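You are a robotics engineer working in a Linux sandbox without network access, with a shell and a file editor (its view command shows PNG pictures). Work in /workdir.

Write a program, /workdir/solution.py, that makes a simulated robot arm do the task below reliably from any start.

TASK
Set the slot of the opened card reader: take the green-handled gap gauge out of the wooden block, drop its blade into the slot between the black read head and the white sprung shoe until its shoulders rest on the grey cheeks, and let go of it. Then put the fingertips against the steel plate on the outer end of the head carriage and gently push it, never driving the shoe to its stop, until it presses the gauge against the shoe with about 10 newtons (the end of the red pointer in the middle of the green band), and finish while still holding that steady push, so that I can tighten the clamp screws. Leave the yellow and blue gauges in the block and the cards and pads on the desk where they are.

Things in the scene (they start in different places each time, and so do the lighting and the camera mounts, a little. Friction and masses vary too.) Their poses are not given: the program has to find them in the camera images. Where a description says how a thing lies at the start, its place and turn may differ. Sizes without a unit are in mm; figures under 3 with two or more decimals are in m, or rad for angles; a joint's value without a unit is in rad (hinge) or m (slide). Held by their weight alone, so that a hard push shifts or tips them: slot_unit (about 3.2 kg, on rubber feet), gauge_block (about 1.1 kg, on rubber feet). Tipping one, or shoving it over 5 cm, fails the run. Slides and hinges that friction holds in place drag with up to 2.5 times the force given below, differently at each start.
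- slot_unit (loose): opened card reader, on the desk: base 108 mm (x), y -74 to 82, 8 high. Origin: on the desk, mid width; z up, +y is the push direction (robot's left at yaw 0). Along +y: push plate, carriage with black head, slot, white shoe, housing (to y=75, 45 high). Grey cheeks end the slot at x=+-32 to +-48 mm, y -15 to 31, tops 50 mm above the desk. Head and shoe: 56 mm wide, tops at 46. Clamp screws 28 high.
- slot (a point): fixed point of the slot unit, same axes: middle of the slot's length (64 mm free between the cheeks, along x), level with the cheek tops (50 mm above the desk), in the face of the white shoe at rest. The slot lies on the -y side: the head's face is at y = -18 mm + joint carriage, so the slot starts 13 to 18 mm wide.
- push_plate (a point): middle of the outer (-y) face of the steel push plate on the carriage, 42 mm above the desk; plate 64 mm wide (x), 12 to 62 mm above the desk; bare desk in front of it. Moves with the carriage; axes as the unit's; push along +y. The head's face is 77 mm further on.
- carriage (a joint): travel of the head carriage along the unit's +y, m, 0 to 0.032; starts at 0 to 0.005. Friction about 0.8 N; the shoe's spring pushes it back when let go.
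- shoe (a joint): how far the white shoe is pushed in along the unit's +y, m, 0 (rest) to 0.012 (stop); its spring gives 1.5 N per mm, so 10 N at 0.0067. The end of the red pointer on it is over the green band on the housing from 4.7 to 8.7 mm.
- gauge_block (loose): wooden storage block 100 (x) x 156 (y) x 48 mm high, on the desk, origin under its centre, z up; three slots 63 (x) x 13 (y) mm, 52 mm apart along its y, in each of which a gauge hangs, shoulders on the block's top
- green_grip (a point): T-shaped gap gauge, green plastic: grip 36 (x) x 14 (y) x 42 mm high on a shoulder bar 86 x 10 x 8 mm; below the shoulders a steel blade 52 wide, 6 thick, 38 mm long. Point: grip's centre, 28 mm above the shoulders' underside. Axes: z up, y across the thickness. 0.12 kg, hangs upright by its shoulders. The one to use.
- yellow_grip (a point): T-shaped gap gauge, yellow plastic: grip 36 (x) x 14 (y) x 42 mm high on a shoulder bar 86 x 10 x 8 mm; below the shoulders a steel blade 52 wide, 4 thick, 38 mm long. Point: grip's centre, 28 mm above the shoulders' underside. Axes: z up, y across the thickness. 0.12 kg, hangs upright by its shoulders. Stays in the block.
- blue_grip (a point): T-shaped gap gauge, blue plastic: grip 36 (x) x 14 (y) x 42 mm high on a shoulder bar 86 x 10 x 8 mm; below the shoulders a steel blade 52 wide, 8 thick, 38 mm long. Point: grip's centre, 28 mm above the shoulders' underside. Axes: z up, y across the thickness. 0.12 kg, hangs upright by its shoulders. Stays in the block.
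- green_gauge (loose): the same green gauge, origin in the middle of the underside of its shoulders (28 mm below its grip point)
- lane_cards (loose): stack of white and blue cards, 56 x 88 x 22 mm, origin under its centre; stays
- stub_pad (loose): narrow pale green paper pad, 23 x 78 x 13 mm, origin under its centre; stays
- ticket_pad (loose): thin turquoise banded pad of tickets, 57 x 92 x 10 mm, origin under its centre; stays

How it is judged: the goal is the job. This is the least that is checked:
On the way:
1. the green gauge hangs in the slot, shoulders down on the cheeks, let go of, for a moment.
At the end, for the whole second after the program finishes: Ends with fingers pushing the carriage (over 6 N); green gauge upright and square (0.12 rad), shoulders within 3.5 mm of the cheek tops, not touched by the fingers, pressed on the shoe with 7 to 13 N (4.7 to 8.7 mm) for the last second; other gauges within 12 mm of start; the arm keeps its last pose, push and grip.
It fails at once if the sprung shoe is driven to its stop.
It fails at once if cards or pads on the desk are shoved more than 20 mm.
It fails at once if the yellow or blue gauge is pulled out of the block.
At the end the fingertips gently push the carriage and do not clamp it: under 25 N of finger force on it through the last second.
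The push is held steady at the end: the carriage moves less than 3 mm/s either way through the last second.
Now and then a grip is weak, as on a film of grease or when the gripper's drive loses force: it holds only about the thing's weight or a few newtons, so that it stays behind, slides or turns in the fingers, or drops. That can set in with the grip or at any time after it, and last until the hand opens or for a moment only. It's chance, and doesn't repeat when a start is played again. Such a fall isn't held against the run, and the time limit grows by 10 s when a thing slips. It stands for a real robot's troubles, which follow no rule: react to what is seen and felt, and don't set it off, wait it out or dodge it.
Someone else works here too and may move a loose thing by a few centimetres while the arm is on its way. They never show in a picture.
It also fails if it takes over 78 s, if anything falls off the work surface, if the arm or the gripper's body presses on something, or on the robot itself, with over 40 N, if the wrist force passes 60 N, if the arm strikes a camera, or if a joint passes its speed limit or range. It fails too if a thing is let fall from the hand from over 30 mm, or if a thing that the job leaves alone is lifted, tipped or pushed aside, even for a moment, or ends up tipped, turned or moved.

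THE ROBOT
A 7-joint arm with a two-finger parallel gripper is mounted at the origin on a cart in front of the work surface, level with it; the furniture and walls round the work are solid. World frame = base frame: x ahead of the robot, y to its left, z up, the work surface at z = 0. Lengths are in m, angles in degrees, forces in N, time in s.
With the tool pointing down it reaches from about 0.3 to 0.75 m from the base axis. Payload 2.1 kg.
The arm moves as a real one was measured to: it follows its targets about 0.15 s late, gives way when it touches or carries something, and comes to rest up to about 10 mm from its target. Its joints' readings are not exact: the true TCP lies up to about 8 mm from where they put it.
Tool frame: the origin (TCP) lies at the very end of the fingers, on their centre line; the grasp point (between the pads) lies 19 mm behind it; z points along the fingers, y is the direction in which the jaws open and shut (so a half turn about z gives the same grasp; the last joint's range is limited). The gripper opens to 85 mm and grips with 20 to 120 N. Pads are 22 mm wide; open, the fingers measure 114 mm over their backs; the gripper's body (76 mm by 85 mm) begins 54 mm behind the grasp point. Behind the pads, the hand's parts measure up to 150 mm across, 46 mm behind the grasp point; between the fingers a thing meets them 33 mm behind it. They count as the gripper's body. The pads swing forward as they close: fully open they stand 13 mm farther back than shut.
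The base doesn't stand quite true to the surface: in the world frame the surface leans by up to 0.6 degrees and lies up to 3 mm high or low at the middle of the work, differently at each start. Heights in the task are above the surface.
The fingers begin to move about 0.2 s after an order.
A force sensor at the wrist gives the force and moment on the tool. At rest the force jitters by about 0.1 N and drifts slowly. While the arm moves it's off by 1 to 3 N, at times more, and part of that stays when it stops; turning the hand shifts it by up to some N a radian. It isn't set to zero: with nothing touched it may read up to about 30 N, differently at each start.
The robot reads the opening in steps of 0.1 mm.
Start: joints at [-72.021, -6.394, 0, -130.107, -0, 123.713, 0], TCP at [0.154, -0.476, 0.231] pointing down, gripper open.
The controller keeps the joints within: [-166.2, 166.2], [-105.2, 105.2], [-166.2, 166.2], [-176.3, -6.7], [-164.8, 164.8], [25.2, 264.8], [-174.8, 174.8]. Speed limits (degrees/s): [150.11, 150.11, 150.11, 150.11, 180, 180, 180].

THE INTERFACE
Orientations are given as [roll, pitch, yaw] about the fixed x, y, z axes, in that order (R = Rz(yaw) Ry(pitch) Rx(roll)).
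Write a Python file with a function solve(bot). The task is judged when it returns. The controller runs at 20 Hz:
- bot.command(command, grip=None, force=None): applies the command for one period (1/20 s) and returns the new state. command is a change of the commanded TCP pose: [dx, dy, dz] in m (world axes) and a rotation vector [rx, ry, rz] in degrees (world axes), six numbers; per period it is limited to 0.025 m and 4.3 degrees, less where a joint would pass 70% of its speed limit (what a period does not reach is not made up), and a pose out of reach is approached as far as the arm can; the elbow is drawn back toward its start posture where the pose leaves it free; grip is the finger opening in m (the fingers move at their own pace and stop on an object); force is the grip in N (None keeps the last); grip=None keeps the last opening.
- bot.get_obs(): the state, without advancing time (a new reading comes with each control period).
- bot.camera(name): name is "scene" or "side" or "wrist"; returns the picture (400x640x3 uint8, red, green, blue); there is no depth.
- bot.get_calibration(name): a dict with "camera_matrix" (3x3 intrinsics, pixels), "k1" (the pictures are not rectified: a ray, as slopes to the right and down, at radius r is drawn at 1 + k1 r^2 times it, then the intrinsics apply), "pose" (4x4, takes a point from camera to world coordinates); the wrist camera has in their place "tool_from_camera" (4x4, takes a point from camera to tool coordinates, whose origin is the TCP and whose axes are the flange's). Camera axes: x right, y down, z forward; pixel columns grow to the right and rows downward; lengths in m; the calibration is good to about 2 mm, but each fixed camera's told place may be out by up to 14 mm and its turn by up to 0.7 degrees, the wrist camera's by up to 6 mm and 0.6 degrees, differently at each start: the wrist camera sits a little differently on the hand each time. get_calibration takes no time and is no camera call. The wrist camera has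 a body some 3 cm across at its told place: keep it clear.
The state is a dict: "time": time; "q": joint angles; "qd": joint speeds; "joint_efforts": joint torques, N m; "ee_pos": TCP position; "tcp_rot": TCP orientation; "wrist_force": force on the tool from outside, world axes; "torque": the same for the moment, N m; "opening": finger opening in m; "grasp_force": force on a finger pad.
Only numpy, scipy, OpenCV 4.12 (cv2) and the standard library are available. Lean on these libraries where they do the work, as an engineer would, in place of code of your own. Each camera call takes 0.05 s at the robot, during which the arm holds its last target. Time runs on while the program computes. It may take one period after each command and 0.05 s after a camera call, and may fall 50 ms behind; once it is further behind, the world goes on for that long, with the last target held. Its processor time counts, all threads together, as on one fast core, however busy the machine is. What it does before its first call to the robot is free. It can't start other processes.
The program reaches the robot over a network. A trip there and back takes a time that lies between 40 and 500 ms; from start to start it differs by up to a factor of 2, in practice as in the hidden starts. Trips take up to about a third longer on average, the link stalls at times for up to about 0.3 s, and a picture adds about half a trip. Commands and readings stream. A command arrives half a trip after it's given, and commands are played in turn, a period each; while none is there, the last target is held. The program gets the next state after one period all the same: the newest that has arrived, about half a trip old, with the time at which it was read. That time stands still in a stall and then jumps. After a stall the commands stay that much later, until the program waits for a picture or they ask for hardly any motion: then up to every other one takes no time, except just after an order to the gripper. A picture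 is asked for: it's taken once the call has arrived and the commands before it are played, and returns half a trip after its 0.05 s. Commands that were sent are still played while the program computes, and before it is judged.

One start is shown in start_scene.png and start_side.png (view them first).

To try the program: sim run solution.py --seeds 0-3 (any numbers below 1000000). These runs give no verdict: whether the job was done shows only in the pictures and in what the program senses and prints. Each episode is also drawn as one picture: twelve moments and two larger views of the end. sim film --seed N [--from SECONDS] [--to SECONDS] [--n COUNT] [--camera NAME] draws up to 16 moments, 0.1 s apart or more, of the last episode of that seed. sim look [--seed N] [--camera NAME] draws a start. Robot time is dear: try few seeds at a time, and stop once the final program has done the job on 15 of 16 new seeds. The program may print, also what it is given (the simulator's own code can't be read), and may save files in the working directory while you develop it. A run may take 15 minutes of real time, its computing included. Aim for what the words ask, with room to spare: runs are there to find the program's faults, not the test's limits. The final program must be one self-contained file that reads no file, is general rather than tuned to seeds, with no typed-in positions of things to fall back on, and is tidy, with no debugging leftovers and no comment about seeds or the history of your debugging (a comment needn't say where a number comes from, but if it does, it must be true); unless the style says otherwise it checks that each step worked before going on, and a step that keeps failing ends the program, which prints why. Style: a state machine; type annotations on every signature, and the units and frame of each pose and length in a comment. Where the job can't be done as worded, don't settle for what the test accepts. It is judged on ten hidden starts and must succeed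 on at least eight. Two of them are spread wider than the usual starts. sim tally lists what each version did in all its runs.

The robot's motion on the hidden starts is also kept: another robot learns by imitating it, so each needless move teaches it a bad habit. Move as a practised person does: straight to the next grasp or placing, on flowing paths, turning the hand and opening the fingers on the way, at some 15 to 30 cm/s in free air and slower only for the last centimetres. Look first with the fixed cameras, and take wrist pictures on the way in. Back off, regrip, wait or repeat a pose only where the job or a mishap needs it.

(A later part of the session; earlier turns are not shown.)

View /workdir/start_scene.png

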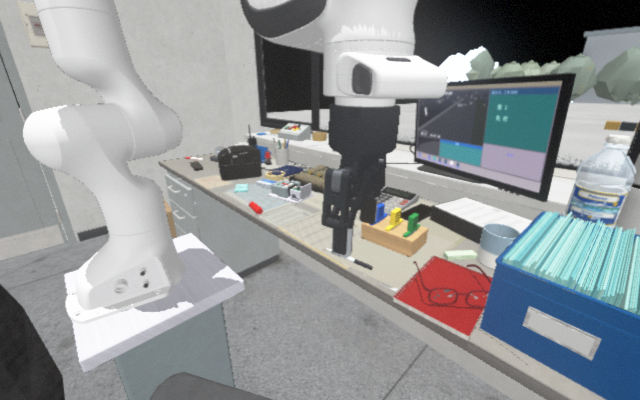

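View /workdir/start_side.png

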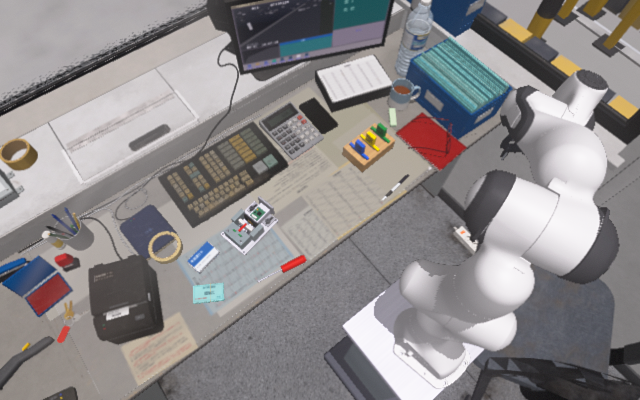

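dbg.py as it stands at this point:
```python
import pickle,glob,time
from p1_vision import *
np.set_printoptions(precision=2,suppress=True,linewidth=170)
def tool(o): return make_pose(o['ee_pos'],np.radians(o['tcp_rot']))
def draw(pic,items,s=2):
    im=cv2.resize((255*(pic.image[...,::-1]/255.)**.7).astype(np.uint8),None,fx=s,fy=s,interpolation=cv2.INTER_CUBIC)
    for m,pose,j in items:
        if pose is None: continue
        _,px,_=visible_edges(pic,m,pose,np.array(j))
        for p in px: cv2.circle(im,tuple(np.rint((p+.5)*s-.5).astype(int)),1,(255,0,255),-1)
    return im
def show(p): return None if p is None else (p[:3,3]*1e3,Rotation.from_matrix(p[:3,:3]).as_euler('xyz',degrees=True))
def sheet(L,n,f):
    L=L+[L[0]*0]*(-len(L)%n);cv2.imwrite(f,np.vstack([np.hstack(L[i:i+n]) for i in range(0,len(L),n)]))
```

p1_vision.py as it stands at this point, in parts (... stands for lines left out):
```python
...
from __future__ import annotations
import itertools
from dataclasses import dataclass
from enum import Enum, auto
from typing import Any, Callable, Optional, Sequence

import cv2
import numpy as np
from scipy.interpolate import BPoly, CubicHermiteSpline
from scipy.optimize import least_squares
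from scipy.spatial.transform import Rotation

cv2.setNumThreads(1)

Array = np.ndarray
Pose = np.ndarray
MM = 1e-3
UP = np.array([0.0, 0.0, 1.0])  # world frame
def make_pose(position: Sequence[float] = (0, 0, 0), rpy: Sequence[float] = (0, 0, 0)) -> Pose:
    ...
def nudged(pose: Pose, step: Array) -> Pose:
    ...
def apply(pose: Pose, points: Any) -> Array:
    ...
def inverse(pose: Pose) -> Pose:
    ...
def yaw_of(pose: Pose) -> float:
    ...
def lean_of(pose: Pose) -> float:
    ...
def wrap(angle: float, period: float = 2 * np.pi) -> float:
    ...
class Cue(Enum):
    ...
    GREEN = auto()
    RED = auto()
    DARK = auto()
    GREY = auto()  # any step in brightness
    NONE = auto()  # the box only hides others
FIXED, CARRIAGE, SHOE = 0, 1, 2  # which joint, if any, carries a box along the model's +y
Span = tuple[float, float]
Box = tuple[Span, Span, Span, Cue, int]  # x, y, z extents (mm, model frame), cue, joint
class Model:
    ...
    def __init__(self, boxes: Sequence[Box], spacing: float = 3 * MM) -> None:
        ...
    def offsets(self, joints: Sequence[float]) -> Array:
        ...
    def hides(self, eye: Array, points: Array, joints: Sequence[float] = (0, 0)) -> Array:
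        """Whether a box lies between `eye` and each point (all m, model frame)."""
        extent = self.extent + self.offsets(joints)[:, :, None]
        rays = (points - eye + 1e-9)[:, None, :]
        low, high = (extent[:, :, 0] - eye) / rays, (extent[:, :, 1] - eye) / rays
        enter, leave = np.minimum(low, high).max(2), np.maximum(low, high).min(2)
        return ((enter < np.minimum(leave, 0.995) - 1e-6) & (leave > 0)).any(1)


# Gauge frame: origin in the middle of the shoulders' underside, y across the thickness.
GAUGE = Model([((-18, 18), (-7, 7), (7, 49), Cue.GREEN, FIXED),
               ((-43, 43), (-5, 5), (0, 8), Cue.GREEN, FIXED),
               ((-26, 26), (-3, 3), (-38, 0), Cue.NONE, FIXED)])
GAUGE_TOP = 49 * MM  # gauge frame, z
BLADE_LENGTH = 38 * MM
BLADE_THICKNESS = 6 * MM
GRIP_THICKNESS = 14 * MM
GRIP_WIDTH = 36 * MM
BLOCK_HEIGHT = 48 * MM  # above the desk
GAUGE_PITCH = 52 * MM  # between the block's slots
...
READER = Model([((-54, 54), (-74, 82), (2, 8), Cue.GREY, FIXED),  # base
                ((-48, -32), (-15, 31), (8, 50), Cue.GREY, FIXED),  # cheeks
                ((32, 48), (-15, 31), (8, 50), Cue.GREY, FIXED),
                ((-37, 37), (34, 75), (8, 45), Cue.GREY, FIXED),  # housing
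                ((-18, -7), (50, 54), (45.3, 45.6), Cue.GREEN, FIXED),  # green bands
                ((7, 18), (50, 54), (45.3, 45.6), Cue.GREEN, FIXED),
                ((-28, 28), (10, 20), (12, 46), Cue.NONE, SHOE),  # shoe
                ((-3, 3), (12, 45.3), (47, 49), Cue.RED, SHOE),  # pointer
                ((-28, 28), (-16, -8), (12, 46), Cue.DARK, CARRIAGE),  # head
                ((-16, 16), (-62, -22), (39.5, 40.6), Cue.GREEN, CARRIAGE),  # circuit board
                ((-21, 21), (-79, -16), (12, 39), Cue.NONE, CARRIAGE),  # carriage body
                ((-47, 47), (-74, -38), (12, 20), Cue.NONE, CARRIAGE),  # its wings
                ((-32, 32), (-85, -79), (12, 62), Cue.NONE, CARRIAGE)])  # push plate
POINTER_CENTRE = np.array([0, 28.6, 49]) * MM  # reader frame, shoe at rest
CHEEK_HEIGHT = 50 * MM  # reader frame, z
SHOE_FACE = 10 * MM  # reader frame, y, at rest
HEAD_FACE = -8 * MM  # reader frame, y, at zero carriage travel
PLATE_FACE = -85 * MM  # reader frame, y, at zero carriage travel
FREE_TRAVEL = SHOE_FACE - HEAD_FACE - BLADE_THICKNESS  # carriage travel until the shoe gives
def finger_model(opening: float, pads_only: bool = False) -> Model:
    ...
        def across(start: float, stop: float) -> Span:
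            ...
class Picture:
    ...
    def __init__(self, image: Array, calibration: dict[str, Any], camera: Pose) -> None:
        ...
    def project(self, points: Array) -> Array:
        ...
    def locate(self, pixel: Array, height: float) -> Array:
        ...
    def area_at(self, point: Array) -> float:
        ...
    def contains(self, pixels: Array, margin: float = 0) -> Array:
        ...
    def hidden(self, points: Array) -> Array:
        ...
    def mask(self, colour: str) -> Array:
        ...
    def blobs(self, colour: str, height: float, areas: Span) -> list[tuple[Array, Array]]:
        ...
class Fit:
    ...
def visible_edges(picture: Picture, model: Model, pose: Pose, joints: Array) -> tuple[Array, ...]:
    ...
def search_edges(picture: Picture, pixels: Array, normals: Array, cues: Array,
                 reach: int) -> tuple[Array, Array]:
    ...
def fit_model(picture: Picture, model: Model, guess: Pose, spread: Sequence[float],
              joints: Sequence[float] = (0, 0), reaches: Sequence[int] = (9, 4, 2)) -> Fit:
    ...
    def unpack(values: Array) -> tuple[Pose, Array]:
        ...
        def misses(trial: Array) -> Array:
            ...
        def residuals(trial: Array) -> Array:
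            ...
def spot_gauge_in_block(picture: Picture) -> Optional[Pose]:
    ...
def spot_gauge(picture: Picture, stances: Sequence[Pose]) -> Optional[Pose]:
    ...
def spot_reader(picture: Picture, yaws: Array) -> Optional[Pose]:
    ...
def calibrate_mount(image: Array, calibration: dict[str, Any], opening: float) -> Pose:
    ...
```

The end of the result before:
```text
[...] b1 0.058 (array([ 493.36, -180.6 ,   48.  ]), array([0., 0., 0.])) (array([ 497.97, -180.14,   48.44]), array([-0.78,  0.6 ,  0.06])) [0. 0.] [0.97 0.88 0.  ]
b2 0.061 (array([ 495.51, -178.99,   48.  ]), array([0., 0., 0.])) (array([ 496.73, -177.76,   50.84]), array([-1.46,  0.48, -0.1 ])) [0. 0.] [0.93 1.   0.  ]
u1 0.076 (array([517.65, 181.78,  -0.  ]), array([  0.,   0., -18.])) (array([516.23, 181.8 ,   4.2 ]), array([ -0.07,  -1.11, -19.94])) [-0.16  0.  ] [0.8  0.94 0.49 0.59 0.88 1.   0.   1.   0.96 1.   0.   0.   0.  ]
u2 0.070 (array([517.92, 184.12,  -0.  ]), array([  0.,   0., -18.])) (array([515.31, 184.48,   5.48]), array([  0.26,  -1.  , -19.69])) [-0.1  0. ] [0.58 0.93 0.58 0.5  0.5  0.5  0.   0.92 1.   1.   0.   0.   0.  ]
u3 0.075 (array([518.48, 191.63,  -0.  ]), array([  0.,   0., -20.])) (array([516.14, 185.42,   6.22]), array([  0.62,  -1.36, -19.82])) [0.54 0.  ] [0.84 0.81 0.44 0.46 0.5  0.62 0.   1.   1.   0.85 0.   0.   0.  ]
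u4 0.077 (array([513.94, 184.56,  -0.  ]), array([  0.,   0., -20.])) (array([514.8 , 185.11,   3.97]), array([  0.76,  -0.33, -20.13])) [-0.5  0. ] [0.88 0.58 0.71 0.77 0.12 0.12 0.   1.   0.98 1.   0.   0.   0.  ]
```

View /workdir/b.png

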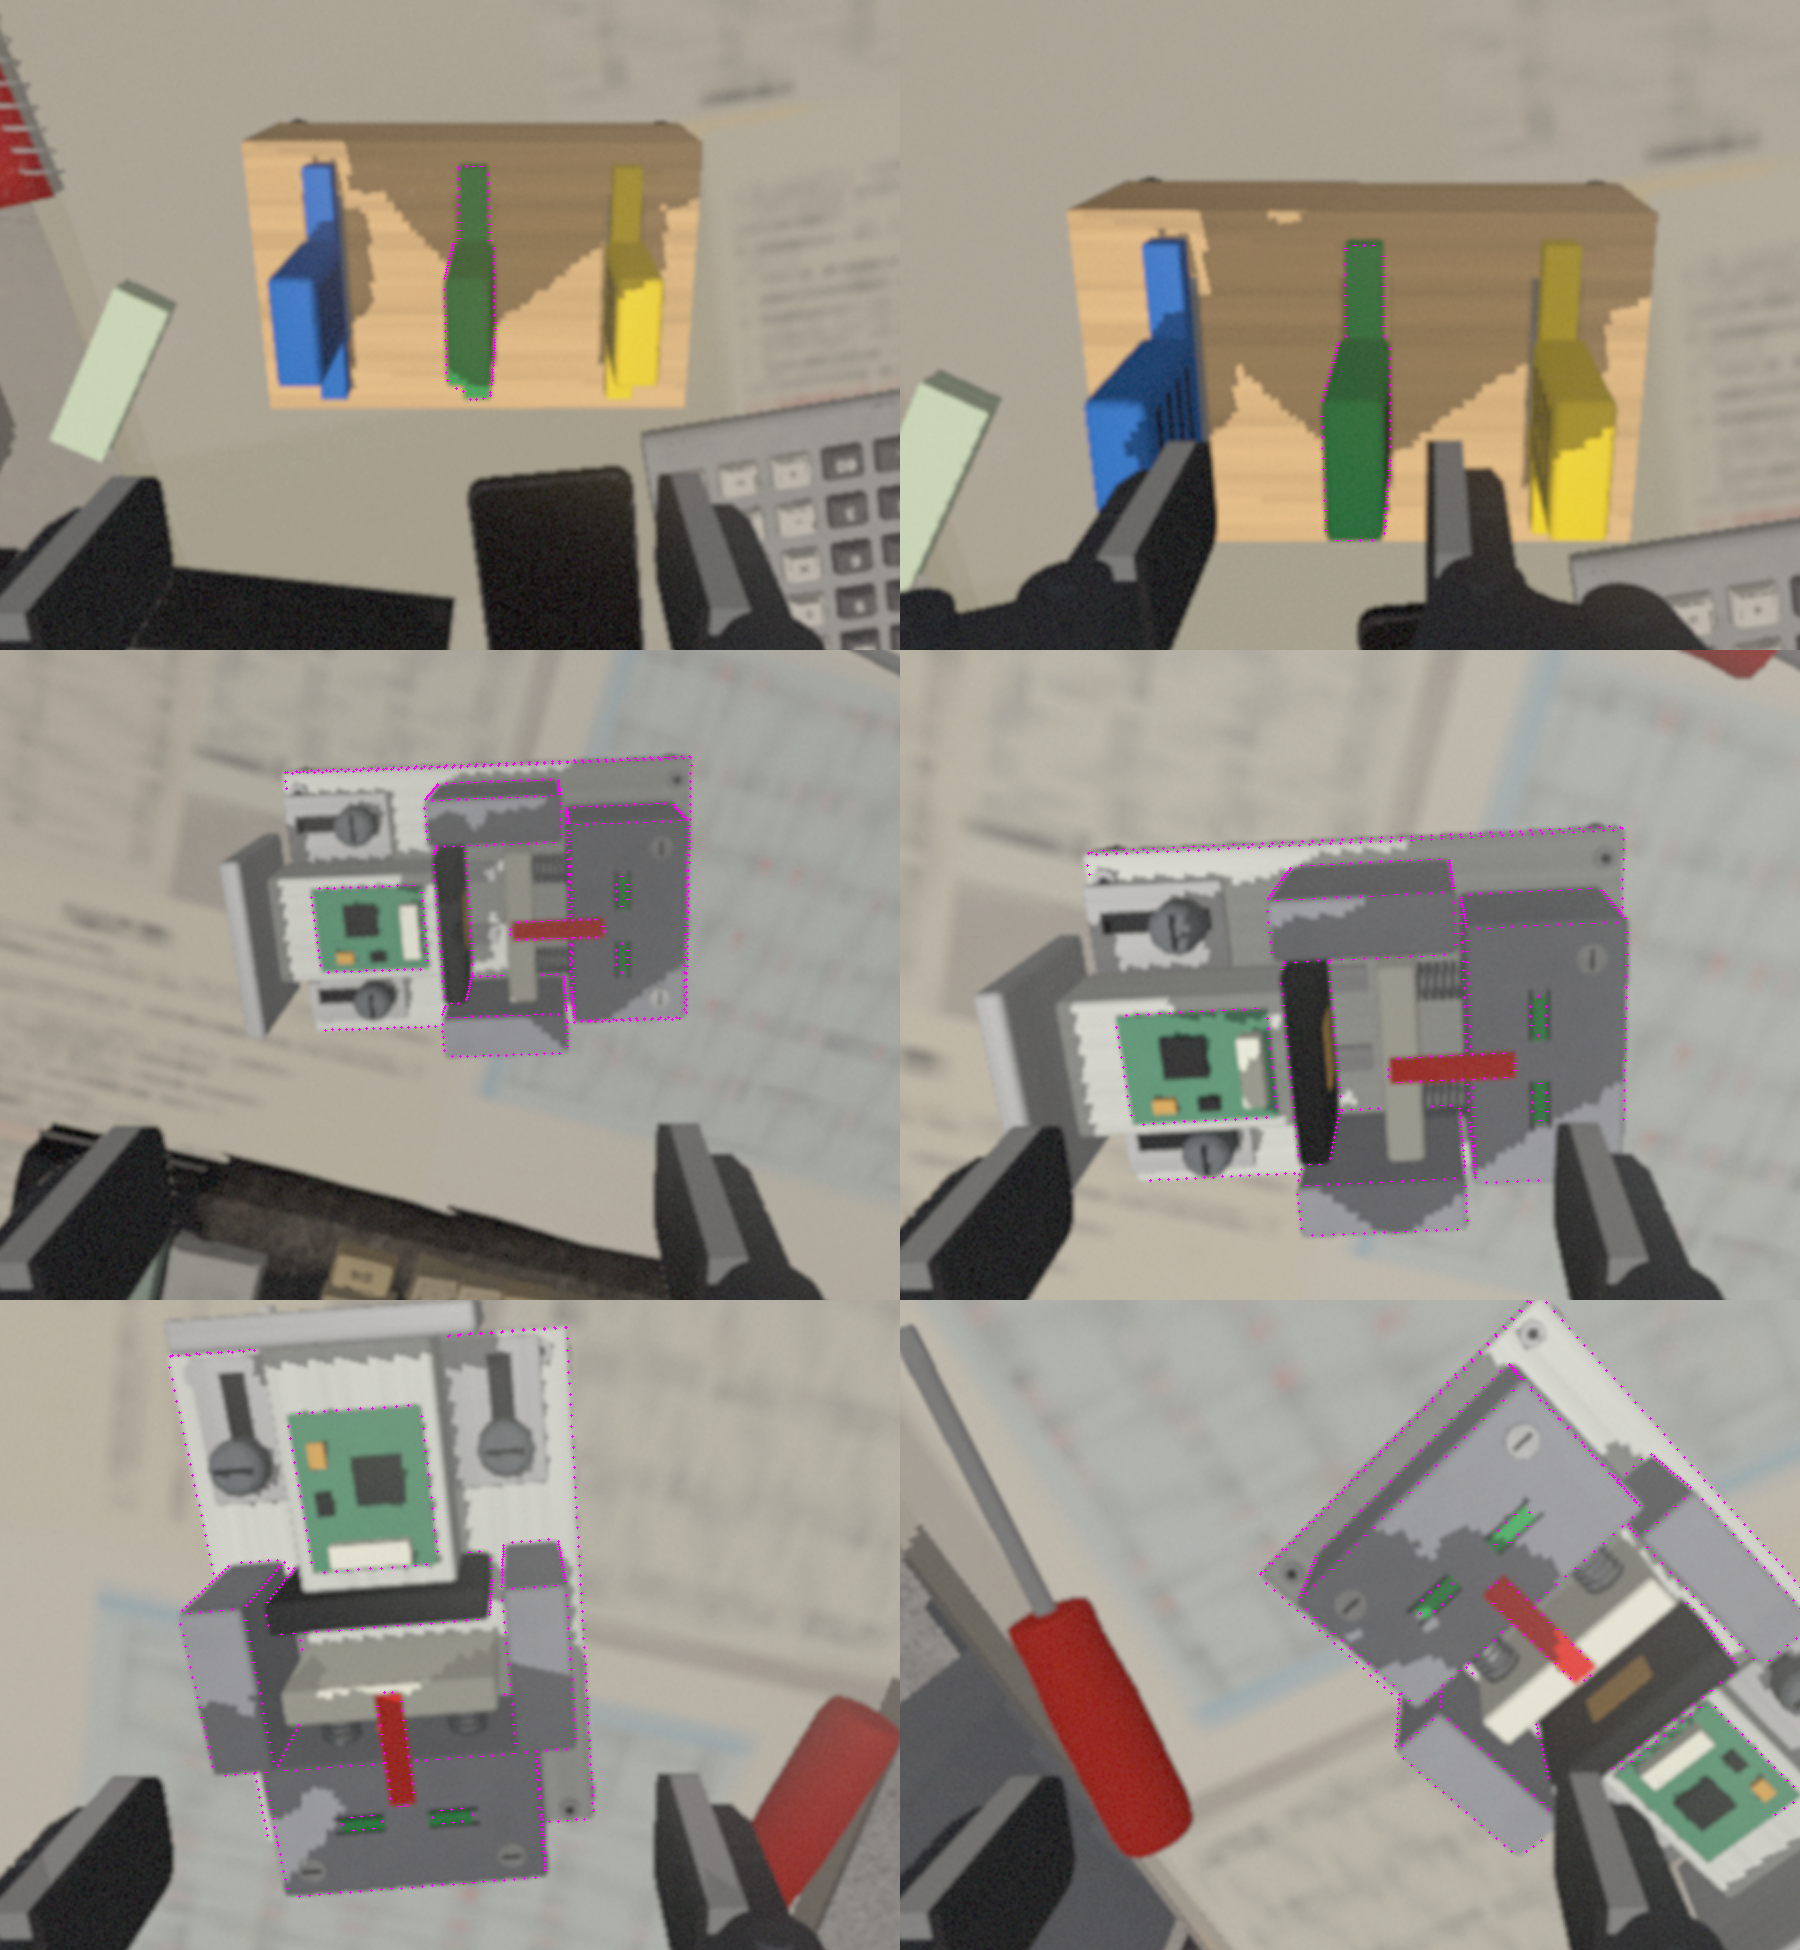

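```bash
cd /workdir; python3 - <<'E'
s=open('p1_vision.py').read()
s=s.replace("from scipy.interpolate import BPoly, CubicHermiteSpline","from scipy.interpolate import CubicHermiteSpline, PchipInterpolator")
s=s.replace('''((-26, 26), (-3, 3), (-38, 0), Cue.NONE, FIXED)])''','''((-26, 26), (-3, 3), (-38, 0), Cue.NONE, FIXED)], 2 * MM)''')
open('p1_vision.py','w').write(s)
E
cat > p2_arm.py <<'E'


# ---------------------------------------------------------------- the arm

PERIOD = 0.05
LAG = 0.12  # from a command being played to the arm being there
FLIP = make_pose(rpy=(np.pi, 0, 0))  # tool frame <-> hand frame
TURN_SPEED = np.radians(58)  # rad/s, mean over a leg
# A "place" is a hand pose as six numbers in the world frame: the TCP's x, y, z (m) and
# roll, pitch, yaw (rad). The hand frame is the tool frame turned over, so that its z
# points up and all three angles are zero with the fingers down and the jaws along y.
Leg = tuple[Array, float]  # a place, and the mean speed (m/s) on the way to it


def place_of(hand: Pose) -> Array:
    return np.r_[hand[:3, 3], Rotation.from_matrix(hand[:3, :3]).as_euler("xyz")]


def pose_of(place: Array) -> Pose:
    return make_pose(place[:3], place[3:])


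def raised(place: Array, height: float) -> Array:
    """`place` moved up by `height` (m, world frame)."""
    return place + (0, 0, height, 0, 0, 0)


def difference(target: Pose, actual: Pose) -> Array:
    """Shift (m) and rotation vector (rad) from `actual` to `target`, world axes."""
    turn = Rotation.from_matrix(target[:3, :3] @ actual[:3, :3].T).as_rotvec()
    return np.r_[target[:3, 3] - actual[:3, 3], turn]


class Arm:
    """Follows smooth paths, and trims its commands to cancel the joints' friction and give."""

    def __init__(self, bot: Any) -> None:
        self.bot = bot
        self.calibration = {name: bot.get_calibration(name) for name in ("side", "wrist")}
        self.mount = np.asarray(self.calibration["wrist"]["tool_from_camera"], float)  # tool frame
        self.state = bot.get_obs()
        self.commanded = self.hand  # the pose last sent, world frame
        self.place = place_of(self.hand)  # where the path is now
        self.velocity = np.zeros(6)  # of `place`, per second
        self.trim = np.zeros(6)  # added to the path: m and rad, world axes
        self.trail = [(self.state["time"], self.place)]
        self.forces = [self.state["wrist_force"]]
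        self.trips: list[float] = []  # round trips over the network, s
        self.grip: Optional[float] = None  # ordered opening, m

    @property
    def hand(self) -> Pose:
        """The hand's measured pose, world frame."""
        return make_pose(self.state["ee_pos"], np.radians(self.state["tcp_rot"])) @ FLIP

    @property
    def opening(self) -> float:
        return float(self.state["opening"])

    def force(self, periods: int = 2) -> Array:
        """The wrist force (N, world axes, not zeroed), averaged over the last periods."""
        return np.mean(self.forces[-periods:], axis=0)

    def send(self, target: Pose) -> None:
        """Command a hand pose (world frame) for one period, within the controller's limits."""
        step = difference(target, self.commanded)
        step[:3] *= min(1.0, 0.024 / (np.linalg.norm(step[:3]) + 1e-12))
        step[3:] *= min(1.0, np.radians(4.2) / (np.linalg.norm(step[3:]) + 1e-12))
        self.commanded = self.displaced(self.commanded, step)
        self.state = self.bot.command(np.r_[step[:3], np.degrees(step[3:])], self.grip, GRIP_FORCE)
        self.forces.append(self.state["wrist_force"])

    @staticmethod
    def displaced(pose: Pose, step: Array) -> Pose:
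        """`pose` after a shift (m) and a turn about its origin (rad), world axes."""
        moved = pose.copy()
        moved[:3, :3] = Rotation.from_rotvec(step[3:]).as_matrix() @ pose[:3, :3]
        moved[:3, 3] += step[:3]
        return moved

    def tracking_error(self) -> Array:
        """From the hand to where the path should have brought it by now (m, rad, world axes)."""
        times, places = zip(*self.trail[-30:])
        due = self.state["time"] - LAG - min(self.trips, default=0.0)
        place = np.array([np.interp(due, times, column) for column in np.transpose(places)])
        return difference(pose_of(place), self.hand)

    def track(self, place: Array) -> None:
        """Go on to the next place of a path: one period."""
        self.velocity = (place - self.place) / PERIOD
        self.place = place
        self.trail.append((self.state["time"], place))
        error = self.tracking_error()
        for part, slow in ((slice(0, 3), 0.04), (slice(3, 6), 0.15)):  # m/s, rad/s
            # At speed, an error along the path is only a matter of timing.
            rate = self.velocity[part]
            error[part] -= rate * (error[part] @ rate) / (rate @ rate + slow ** 2)
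        calm = 1 / (1 + (np.linalg.norm(self.velocity[:3]) / 0.2) ** 2)
        limit = np.r_[[0.05] * 3, [0.2] * 3]
        self.trim = np.clip(self.trim + 3.0 * calm * PERIOD * error, -limit, limit)
        self.send(self.displaced(pose_of(place), self.trim + 0.4 * calm * error))

    def follow(self, legs: Sequence[Leg], until: Optional[Callable[[], bool]] = None) -> bool:
        """Flow through the legs' places and stop at the last, or leave the path early, still
        moving, once `until` holds. Returns whether it left early."""
        places = np.array([self.place] + [place for place, _ in legs])
        steps = np.diff(places, axis=0)
        spans = np.maximum(np.linalg.norm(steps[:, :3], axis=1) / [speed for _, speed in legs],
                           np.linalg.norm(steps[:, 3:], axis=1) / TURN_SPEED)
        times = np.r_[0, np.cumsum(np.maximum(spans, 0.15))]
        rates = PchipInterpolator(times, places)(times, 1)
        rates[0], rates[-1] = self.velocity, 0
        path = CubicHermiteSpline(times, places, rates)
        for time in np.arange(PERIOD, times[-1] + PERIOD, PERIOD):
            self.track(path(min(time, times[-1])))
            if until is not None and until():
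                return True
        self.velocity = np.zeros(6)
        return False

    def wait(self, longest: float, until: Callable[[], bool]) -> bool:
        """Keep the current place until `until` holds; False if it didn't in `longest` s."""
        for _ in range(round(longest / PERIOD)):
            if until():
                return True
            self.track(self.place)
        return until()

    def hold(self) -> None:
        """Repeat the last command for one period, without trimming."""
        self.trail.append((self.state["time"], self.place))
        self.send(self.commanded)

    def stop_here(self) -> None:
        """Give up the rest of the path and stay where the hand is."""
        self.place, self.velocity = place_of(self.hand), np.zeros(6)
        self.trail = [(self.state["time"], self.place)]

    def expose(self, name: str) -> tuple[Array, Pose]:
        """A camera's image, and the hand's pose (world frame) when it was taken."""
        before, first = self.state["time"], self.hand
        image = self.bot.camera(name)
        self.state = self.bot.get_obs()
        spent = max(self.state["time"] - before, PERIOD)
        self.trips.append((spent - PERIOD) / 1.5)
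        self.trail.append((self.state["time"] - PERIOD, self.place))
        share = min(1.0, (self.trips[-1] + PERIOD) / spent)
        return image, self.displaced(first, share * difference(self.hand, first))

    def side_picture(self) -> Picture:
        calibration = self.calibration["side"]
        return Picture(self.expose("side")[0], calibration, np.asarray(calibration["pose"], float))

    def wrist_picture(self) -> tuple[Picture, Pose]:
        """A wrist picture, and the hand's pose (world frame) when it was taken."""
        image, hand = self.expose("wrist")
        picture = Picture(image, self.calibration["wrist"], hand @ FLIP @ self.mount)
        picture.obstacles.append((finger_model(self.opening), hand @ FLIP))
        return picture, hand
E
cat > p3_job.py <<'E'


# ---------------------------------------------------------------- the job

GRIP_FORCE = 50.0
READY_OPENING = 38 * MM  # clears the grip, and fits between the neighbouring gauges
PINCH = make_pose((0, 0, 15 * MM))  # the hand in the gauge frame when gripping it
CLEAR_HEIGHT = 110 * MM  # world frame, z: just over the gauges' tops
FAST, BRISK, SLOW, CREEP = 0.24, 0.14, 0.06, 0.02  # m/s
PUSH_HEIGHT = 38 * MM  # of the TCP, reader frame
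PUSH_LEAN = np.radians(8)  # brings the fingertips to the plate ahead of the knuckles
TIP_REACH = 11 * MM  # from the TCP to the side of the fingertips that pushes
SHOE_TARGET = 6.7 * MM  # the pointer in the middle of the green band
SHOE_SPRING = 1500.0  # N/m
MAX_TRIES = 4
UPRIGHT_IN_BLOCK = [make_pose((0, 0, BLOCK_HEIGHT), (0, 0, yaw))
                    for yaw in np.radians(np.arange(-90, 90, 7.5))]


class State(Enum):
    LOOK = auto()
    REACH = auto()
    GRASP = auto()
    LIFT = auto()
    CARRY = auto()
    INSERT = auto()
    RELEASE = auto()
    GO_TO_PLATE = auto()
    PUSH = auto()
    FIND_GAUGE = auto()
    FIND_READER = auto()
    DONE = auto()


class GiveUp(Exception):
    """A step keeps failing, or can't be done."""


class Job:
    """The state machine: each state's method returns the next state."""

    def __init__(self, bot: Any) -> None:
        self.arm = Arm(bot)
        self.gauge = np.eye(4)  # world frame, while it isn't held
        self.in_hand = inverse(PINCH)  # the gauge in the hand frame, while it is held
        self.reader = np.eye(4)  # world frame
        self.carriage = 2.5 * MM  # travel
        self.failures: dict[str, int] = {}

    def run(self) -> None:
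        state = State.LOOK
        while state is not State.DONE:
            state = getattr(self, state.name.lower())()

    def retry(self, reason: str, state: State) -> State:
        """Note a failed step and go on with `state`, unless it has failed too often."""
        self.failures[reason] = self.failures.get(reason, 0) + 1
        if self.failures[reason] >= MAX_TRIES:
            raise GiveUp(f"{reason}, {MAX_TRIES} times")
        print(f"{self.arm.state['time']:.1f} s: {reason}")
        return state

    # ------------------------------------------------------------ seeing

    def see_gauge_in_block(self) -> bool:
        picture, _ = self.arm.wrist_picture()
        guess = spot_gauge(picture, UPRIGHT_IN_BLOCK)
        if guess is None:
            return False
        fit = fit_model(picture, GAUGE, guess, (8, 8, 4, 0.7, 0.7, 8, 0, 0))
        if fit.support[:2].min() < 0.6:
            return False
        self.gauge = fit.pose
        return True

    def see_held_gauge(self, picture: Picture, hand: Pose) -> bool:
        """Update where the gauge sits in the fingers; it may have slid or turned."""
        fit = fit_model(picture, GAUGE, hand @ self.in_hand, (2, 1, 2, 0.5, 2, 0.5, 0, 0), reaches=(5, 2))
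        if fit.support[:2].min() < 0.6:
            return False
        self.in_hand = inverse(hand) @ fit.pose
        picture.obstacles.append((GAUGE, fit.pose))
        return True

    def see_reader(self, picture: Picture) -> bool:
        """Update the reader's pose, searching the whole picture for it."""
        guess = spot_reader(picture, yaw_of(self.reader) + np.radians(np.arange(-30, 31, 2)))
        return guess is not None and self.refine_reader(picture, guess)

    def refine_reader(self, picture: Picture, guess: Pose) -> bool:
        fit = fit_model(picture, READER, guess, (8, 8, 6, 1, 1, 5, 2, 0), (self.carriage, 0))
        if fit.support[[7, 9]].min() < 0.6 or fit.support[:3].mean() < 0.4:
            return False
        self.reader, self.carriage = fit.pose, fit.joints[0]
        return True

    # ------------------------------------------------------------ places

    def grasp_place(self) -> Array:
        """The hand, upright, at the gauge's grip."""
        return np.r_[apply(self.gauge, PINCH[:3, 3]), 0, 0, wrap(yaw_of(self.gauge), np.pi)]

    def seated(self) -> Pose:
        """The gauge's pose (world frame) on the cheeks, in the middle of the slot."""
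        return self.reader @ make_pose((0, (SHOE_FACE + HEAD_FACE + self.carriage) / 2, CHEEK_HEIGHT))

    def slot_place(self) -> Array:
        """The hand when the held gauge is seated."""
        return place_of(self.seated() @ inverse(self.in_hand))

    def push_place(self, carriage: float) -> Array:
        """The hand with its fingertips on the plate at a carriage travel (m). It is turned so
        that its narrow side faces the plate and its camera looks down on the carriage."""
        tip = make_pose((0, PLATE_FACE + carriage - TIP_REACH, PUSH_HEIGHT), (0, PUSH_LEAN, -np.pi / 2))
        return place_of(self.reader @ tip)

    def dropped(self) -> bool:
        return self.arm.opening < 0.6 * GRIP_THICKNESS

    # ------------------------------------------------------------ states

    def look(self) -> State:
        arm = self.arm
        picture = arm.side_picture()
        gauge = spot_gauge_in_block(picture)
        reader = spot_reader(picture, np.radians(np.arange(-88, 89, 4)))
        if gauge is None or reader is None:
            return self.retry("the side camera doesn't show both gauge and reader", State.LOOK)
        self.gauge, self.reader = gauge, reader
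        arm.mount = calibrate_mount(arm.expose("wrist")[0], arm.calibration["wrist"], arm.opening)
        return State.REACH

    def reach(self) -> State:
        arm = self.arm
        arm.grip = READY_OPENING
        grasp = self.grasp_place()
        above = raised(grasp, 0.11)
        above[:2] += 0.12 * (arm.place - grasp)[:2]
        arm.follow([(above, FAST), (raised(grasp, 0.055), 0.1)],
                   lambda: np.linalg.norm((arm.place - grasp)[:3]) < 0.125)
        self.see_gauge_in_block()
        for _ in range(MAX_TRIES):
            grasp = self.grasp_place()
            arm.follow([(raised(grasp, 0.055), BRISK), (raised(grasp, 0.04), SLOW)],
                       lambda: np.linalg.norm((arm.place - grasp)[:3]) < 0.054)
            if not self.see_gauge_in_block():
                break
            if np.linalg.norm((self.grasp_place() - grasp)[:2]) < 10 * MM:
                return State.GRASP
        return self.retry("the gauge isn't where it was", State.FIND_GAUGE)

    def grasp(self) -> State:
        arm = self.arm
        grasp, rest = self.grasp_place(), arm.force()
        bumped = lambda: arm.force()[2] - rest[2] > 7
        if arm.follow([(raised(grasp, 0.028), SLOW), (grasp, SLOW)], bumped):
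            arm.stop_here()
            return self.retry("the fingers bumped into something", State.FIND_GAUGE)
        arm.grip = 0.0
        arm.wait(1.5, lambda: arm.state["grasp_force"] > 5 or self.dropped())
        if abs(arm.opening - GRIP_THICKNESS) > 4 * MM:
            return self.retry("the fingers missed the grip", State.FIND_GAUGE)
        held = inverse(arm.hand) @ self.gauge  # the pads centre it and square it
        self.in_hand = make_pose((held[0, 3], 0, held[2, 3]), (0, place_of(held)[4], 0))
        return State.LIFT

    def lift(self) -> State:
        arm = self.arm
        start = arm.place
        top = raised(start, CLEAR_HEIGHT + BLADE_LENGTH - self.gauge[2, 3])
        top[:2] += 0.015 * (self.slot_place() - start)[:2] / np.linalg.norm((self.slot_place() - start)[:2])
        arm.follow([(raised(start, 0.045), 0.1), (top, BRISK), (raised(self.slot_place(), 0.1), FAST)],
                   lambda: self.dropped() or arm.place[2] > top[2] - 0.012)
        if self.dropped() or not self.see_held_gauge(*arm.wrist_picture()):
            return self.retry("the gauge slipped out of the fingers", State.FIND_GAUGE)
        return State.CARRY

    def carry(self) -> State:
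        arm = self.arm
        slot = self.slot_place()
        height = CLEAR_HEIGHT + BLADE_LENGTH - CHEEK_HEIGHT
        away = (arm.place - slot)[:2]
        above = raised(slot, height)
        above[:2] += away * min(1.0, 0.035 / np.linalg.norm(away))
        arm.follow([(above, FAST), (raised(slot, 0.06), 0.1)],
                   lambda: self.dropped() or np.linalg.norm((arm.place - slot)[:2]) < 0.036)
        for attempt in range(MAX_TRIES):
            picture, hand = arm.wrist_picture()
            if self.dropped() or not self.see_held_gauge(picture, hand):
                return self.retry("the gauge slipped out of the fingers", State.FIND_GAUGE)
            if not (self.see_reader(picture) or self.refine_reader(picture, self.reader)):
                return self.retry("the reader isn't where it was", State.FIND_READER)
            before, slot = slot, self.slot_place()
            if attempt > 0 and np.linalg.norm((slot - before)[:2]) < 6 * MM:
                return State.INSERT
            arm.follow([(raised(slot, 0.06), 0.1), (raised(slot, 0.048), 0.04)],
                       lambda: self.dropped() or np.linalg.norm((arm.place - slot)[:3]) < 0.059)
        raise GiveUp("the slot won't stay put in the pictures")

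    def insert(self) -> State:
        arm = self.arm
        slot, rest = self.slot_place(), arm.force(4)
        touching = lambda: self.dropped() or arm.force()[2] - rest[2] > 3.5
        arm.follow([(raised(slot, 0.042), 0.04)], touching)
        aligned = lambda: (np.abs((arm.hand[:2, 3] - slot[:2]) @ self.reader[:2, :2]) < (2.5 * MM, 1.5 * MM)).all()
        arm.wait(1.5, aligned)
        rest = arm.force(3)
        felt = arm.follow([(raised(slot, 0.028), 0.04), (raised(slot, 0.006), SLOW), (raised(slot, -0.008), CREEP)], touching)
        felt = felt or arm.wait(0.6, touching)
        arm.stop_here()
        if self.dropped():
            return self.retry("the gauge slipped out of the fingers", State.FIND_GAUGE)
        if not felt or arm.place[2] - slot[2] > 6 * MM:
            arm.follow([(raised(slot, 0.065), BRISK)])
            return self.retry("the gauge didn't come to rest on the cheeks", State.CARRY)
        return State.RELEASE

    def release(self) -> State:
        arm = self.arm
        arm.grip = READY_OPENING
        if not arm.wait(1.5, lambda: arm.opening > GRIP_THICKNESS + 6 * MM):
            return self.retry("the fingers didn't open", State.RELEASE)
        clear = arm.place.copy()
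        clear[2] = self.seated()[2, 3] + GAUGE_TOP + 0.014
        arm.follow([(clear, 0.1)])
        picture, _ = arm.wrist_picture()
        fit = fit_model(picture, GAUGE, self.seated(), (4, 3, 3, 2, 2, 3, 0, 0))
        picture.obstacles.append((GAUGE, fit.pose))
        if not (self.refine_reader(picture, self.reader) or self.see_reader(picture)):
            return self.retry("the reader isn't where it was", State.FIND_READER)
        offset = inverse(self.seated()) @ fit.pose
        print('offset', place_of(offset) * 1e3, fit.support)
        if fit.support[:2].min() < 0.6 or abs(offset[2, 3]) > 6 * MM:
            return self.retry("the gauge isn't seated", State.FIND_GAUGE)
        self.gauge = fit.pose
        return State.GO_TO_PLATE

    def see_carriage(self, spread: Sequence[float], carriage: float) -> bool:
        picture, _ = self.arm.wrist_picture()
        shoe = max(0.0, carriage - FREE_TRAVEL)
        gauge_y = np.clip((inverse(self.reader) @ self.gauge)[1, 3], HEAD_FACE + carriage + BLADE_THICKNESS / 2, None)
        picture.obstacles.append((GAUGE, self.reader @ make_pose((0, gauge_y, CHEEK_HEIGHT))))
        fit = fit_model(picture, READER, self.reader, spread, (carriage, shoe), reaches=(12, 5, 3, 2))
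        if fit.support[9] < 0.6 or fit.support[:3].mean() < 0.35:
            return False
        self.reader, self.carriage = fit.pose, fit.joints[0]
        return True

    def go_to_plate(self) -> State:
        arm = self.arm
        arm.grip = 0.0
        front = self.push_place(self.carriage - 0.012)
        over = raised(front, 0.045)
        halfway = (arm.place + over) / 2
        halfway[2] = arm.place[2] + 0.004
        arm.follow([(halfway, BRISK), (over, BRISK), (front, SLOW)], lambda: arm.place[2] < over[2] + 0.002)
        if not self.see_carriage((6, 6, 4, 1, 1, 3, 0.3, 0), self.carriage):
            return self.retry("the reader isn't where it was", State.FIND_READER)
        front, rest = self.push_place(self.carriage - 0.009), arm.force()
        if arm.follow([(raised(front, 0.025), SLOW), (front, SLOW)], lambda: arm.force()[2] - rest[2] > 7):
            arm.stop_here()
            return self.retry("the fingers bumped into something", State.FIND_READER)
        return State.PUSH

    def push(self) -> State:
        arm = self.arm
        axis = self.reader[:3, 1]
        arm.wait(0.3, lambda: False)
        rest = arm.force(3)
        load = lambda: float((rest - arm.force()) @ axis)
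        travel = lambda: float(self.carriage + (arm.hand[:3, 3] - self.push_place(self.carriage)[:3]) @ axis)
        arm.follow([(self.push_place(FREE_TRAVEL + 5 * MM), CREEP)], lambda: load() > 9)
        arm.wait(3, lambda: load() > 9)
        for _ in range(3):
            for _ in range(10):
                arm.hold()
            t = travel()
            print(self.see_carriage((2, 2, 2, 1, 1, 1, 4, 0), t), t, self.carriage, load())
            arm.follow([(arm.place + np.r_[axis, 0, 0, 0] * (FREE_TRAVEL + SHOE_TARGET - self.carriage), CREEP)], lambda: load() > 13)
            arm.wait(1, lambda: load() > 13)
        return State.DONE

    def find_gauge(self) -> State:
        raise GiveUp("todo")

    def find_reader(self) -> State:
        raise GiveUp("todo")


def solve(bot: Any) -> None:
    try:
        Job(bot).run()
    except GiveUp as reason:
        print(f"Stopped: {reason}.")
E
cat > p4_dev.py <<'E'


import pickle as _pk, time as _tm
np.set_printoptions(precision=2,suppress=True,linewidth=170)
_solve=solve;_LOG=[];_FITS=[];_PICS=[];_EV=[];_J=[None]
_fit=fit_model
def fit_model(picture,model,guess,spread,joints=(0,0),reaches=(9,4,2)):
    f=_fit(picture,model,guess,spread,joints,reaches)
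    _FITS.append((len(_PICS)-1,'G' if model is GAUGE else 'R' if model is READER else 'P',picture.camera,guess,f.pose,f.joints,f.support,spread,joints,reaches))
    return f
class _Bot:
    def __init__(s,b): s.b=b
    def __getattr__(s,n): return getattr(s.b,n)
    def command(s,c,grip=None,force=None):
        if '_hook' in globals(): c,grip=_hook(_J[0],c,grip)
        o=s.b.command(c,grip,force);a=_J[0].arm;_LOG.append((o,a.place.copy(),a.trim.copy(),place_of(a.commanded),_EV[-1][1]));return o
    def camera(s,n):
        a=s.b.get_obs();im=s.b.camera(n);_PICS.append((n,_EV[-1][1],a,s.b.get_obs(),im));return im
def _wrap(n):
    f=getattr(Job,n)
    def g(self):
        _J[0]=self;_EV.append((round(self.arm.state['time'],1),n));return f(self)
    setattr(Job,n,g)
for _s in State:
    if _s is not State.DONE:_wrap(_s.name.lower())
def solve(bot):
    try:_solve(_Bot(bot))
    finally:
        a=_J[0].arm;key='%d_%d'%tuple(abs(a.calibration['side']['pose'][:2,3])*1e4)
        print(key,' '.join('%s@%s'%(n,t) for t,n in _EV))
        _pk.dump(dict(cal=a.calibration,mount=a.mount,log=_LOG,fits=_FITS,pics=_PICS,ev=_EV),open(f'd/r_{key}.pkl','wb'))
E
cat > mk.sh <<'E'
cat p1_vision.py p2_arm.py p3_job.py > solution.py; cat solution.py p4_dev.py > dev.py
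E
cat > an.py <<'E'
import sys,os
from dbg import *
import solution as S
def load(k): return pickle.load(open(f'd/r_{k}.pkl','rb'))
def fits(k,out='a.png',s=1,n=3):
    D=load(k);L=[]
    for i,(nm,st,a,b,im) in enumerate(D['pics']):
        F=[f for f in D['fits'] if f[0]==i and f[1]!='P']
        if i<2: continue
        pic=Picture(im,D['cal'][nm],F[0][2] if F else np.eye(4));H=tool(b)
        for f in F: print(i,st,'%.2f'%b['time'],'v%.0f'%(np.linalg.norm(b['ee_pos']-a['ee_pos'])/max(b['time']-a['time'],.01)*1e3),f[1],*show(f[4]),(f[5]*1e3),f[6][:10])
        L.append(draw(pic,[(GAUGE if f[1]=='G' else READER,f[4],f[5]) for f in F[-2:]],s))
        cv2.putText(L[-1],f'{i} {st}',(5,20),0,.7,(0,0,255),2)
    sheet(L,n,out)
def log(k,t0=0,t1=99,st=2):
    D=load(k);f0=D['log'][0][0]['wrist_force']
    for o,p,tr,c,s in D['log'][::st]:
        if t0<=o['time']<=t1:
            h=S.place_of(tool(o)@S.FLIP);sc=np.r_[[1e3]*3,[57.3]*3]
            print('%5.2f %-7s'%(o['time'],s[:7]),(p*sc).round(1),'e',((h-p)*sc).round(1),'tr',(tr*sc).round(1),'F',(o['wrist_force']-f0).round(1),'%.1f %.0f'%(o['opening']*1e3,o['grasp_force']))
if __name__=='__main__':
    np.set_printoptions(precision=2,suppress=True,linewidth=250)
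    eval(sys.argv[1])
E
sh mk.sh; sim run dev.py --seeds 0-1
```

```text
seed 0: ran (6.13 s)
  peaks (forces smoothed over 0.04 s; joint_speed as a share of its limit): {'wrist_N': 16.48, 'joint_speed': 0.19}
  printed:
    4.8 s: the fingers missed the grip
    Stopped: todo.
    39_3904 look@0.0 reach@0.3 grasp@3.8 find_gauge@4.8
seed 1: ran (6.59 s)
  peaks (forces smoothed over 0.04 s; joint_speed as a share of its limit): {'wrist_N': 8.42, 'joint_speed': 0.18}
  printed:
    5.3 s: the gauge slipped out of the fingers
    Stopped: todo.
    318_4021 look@0.0 reach@0.2 grasp@3.2 lift@4.4 find_gauge@5.3
seed 0 drawn, picture: /workdir/pics/film_12_0.png
seed 1 drawn, picture: /workdir/pics/film_12_1.png
2 run
```

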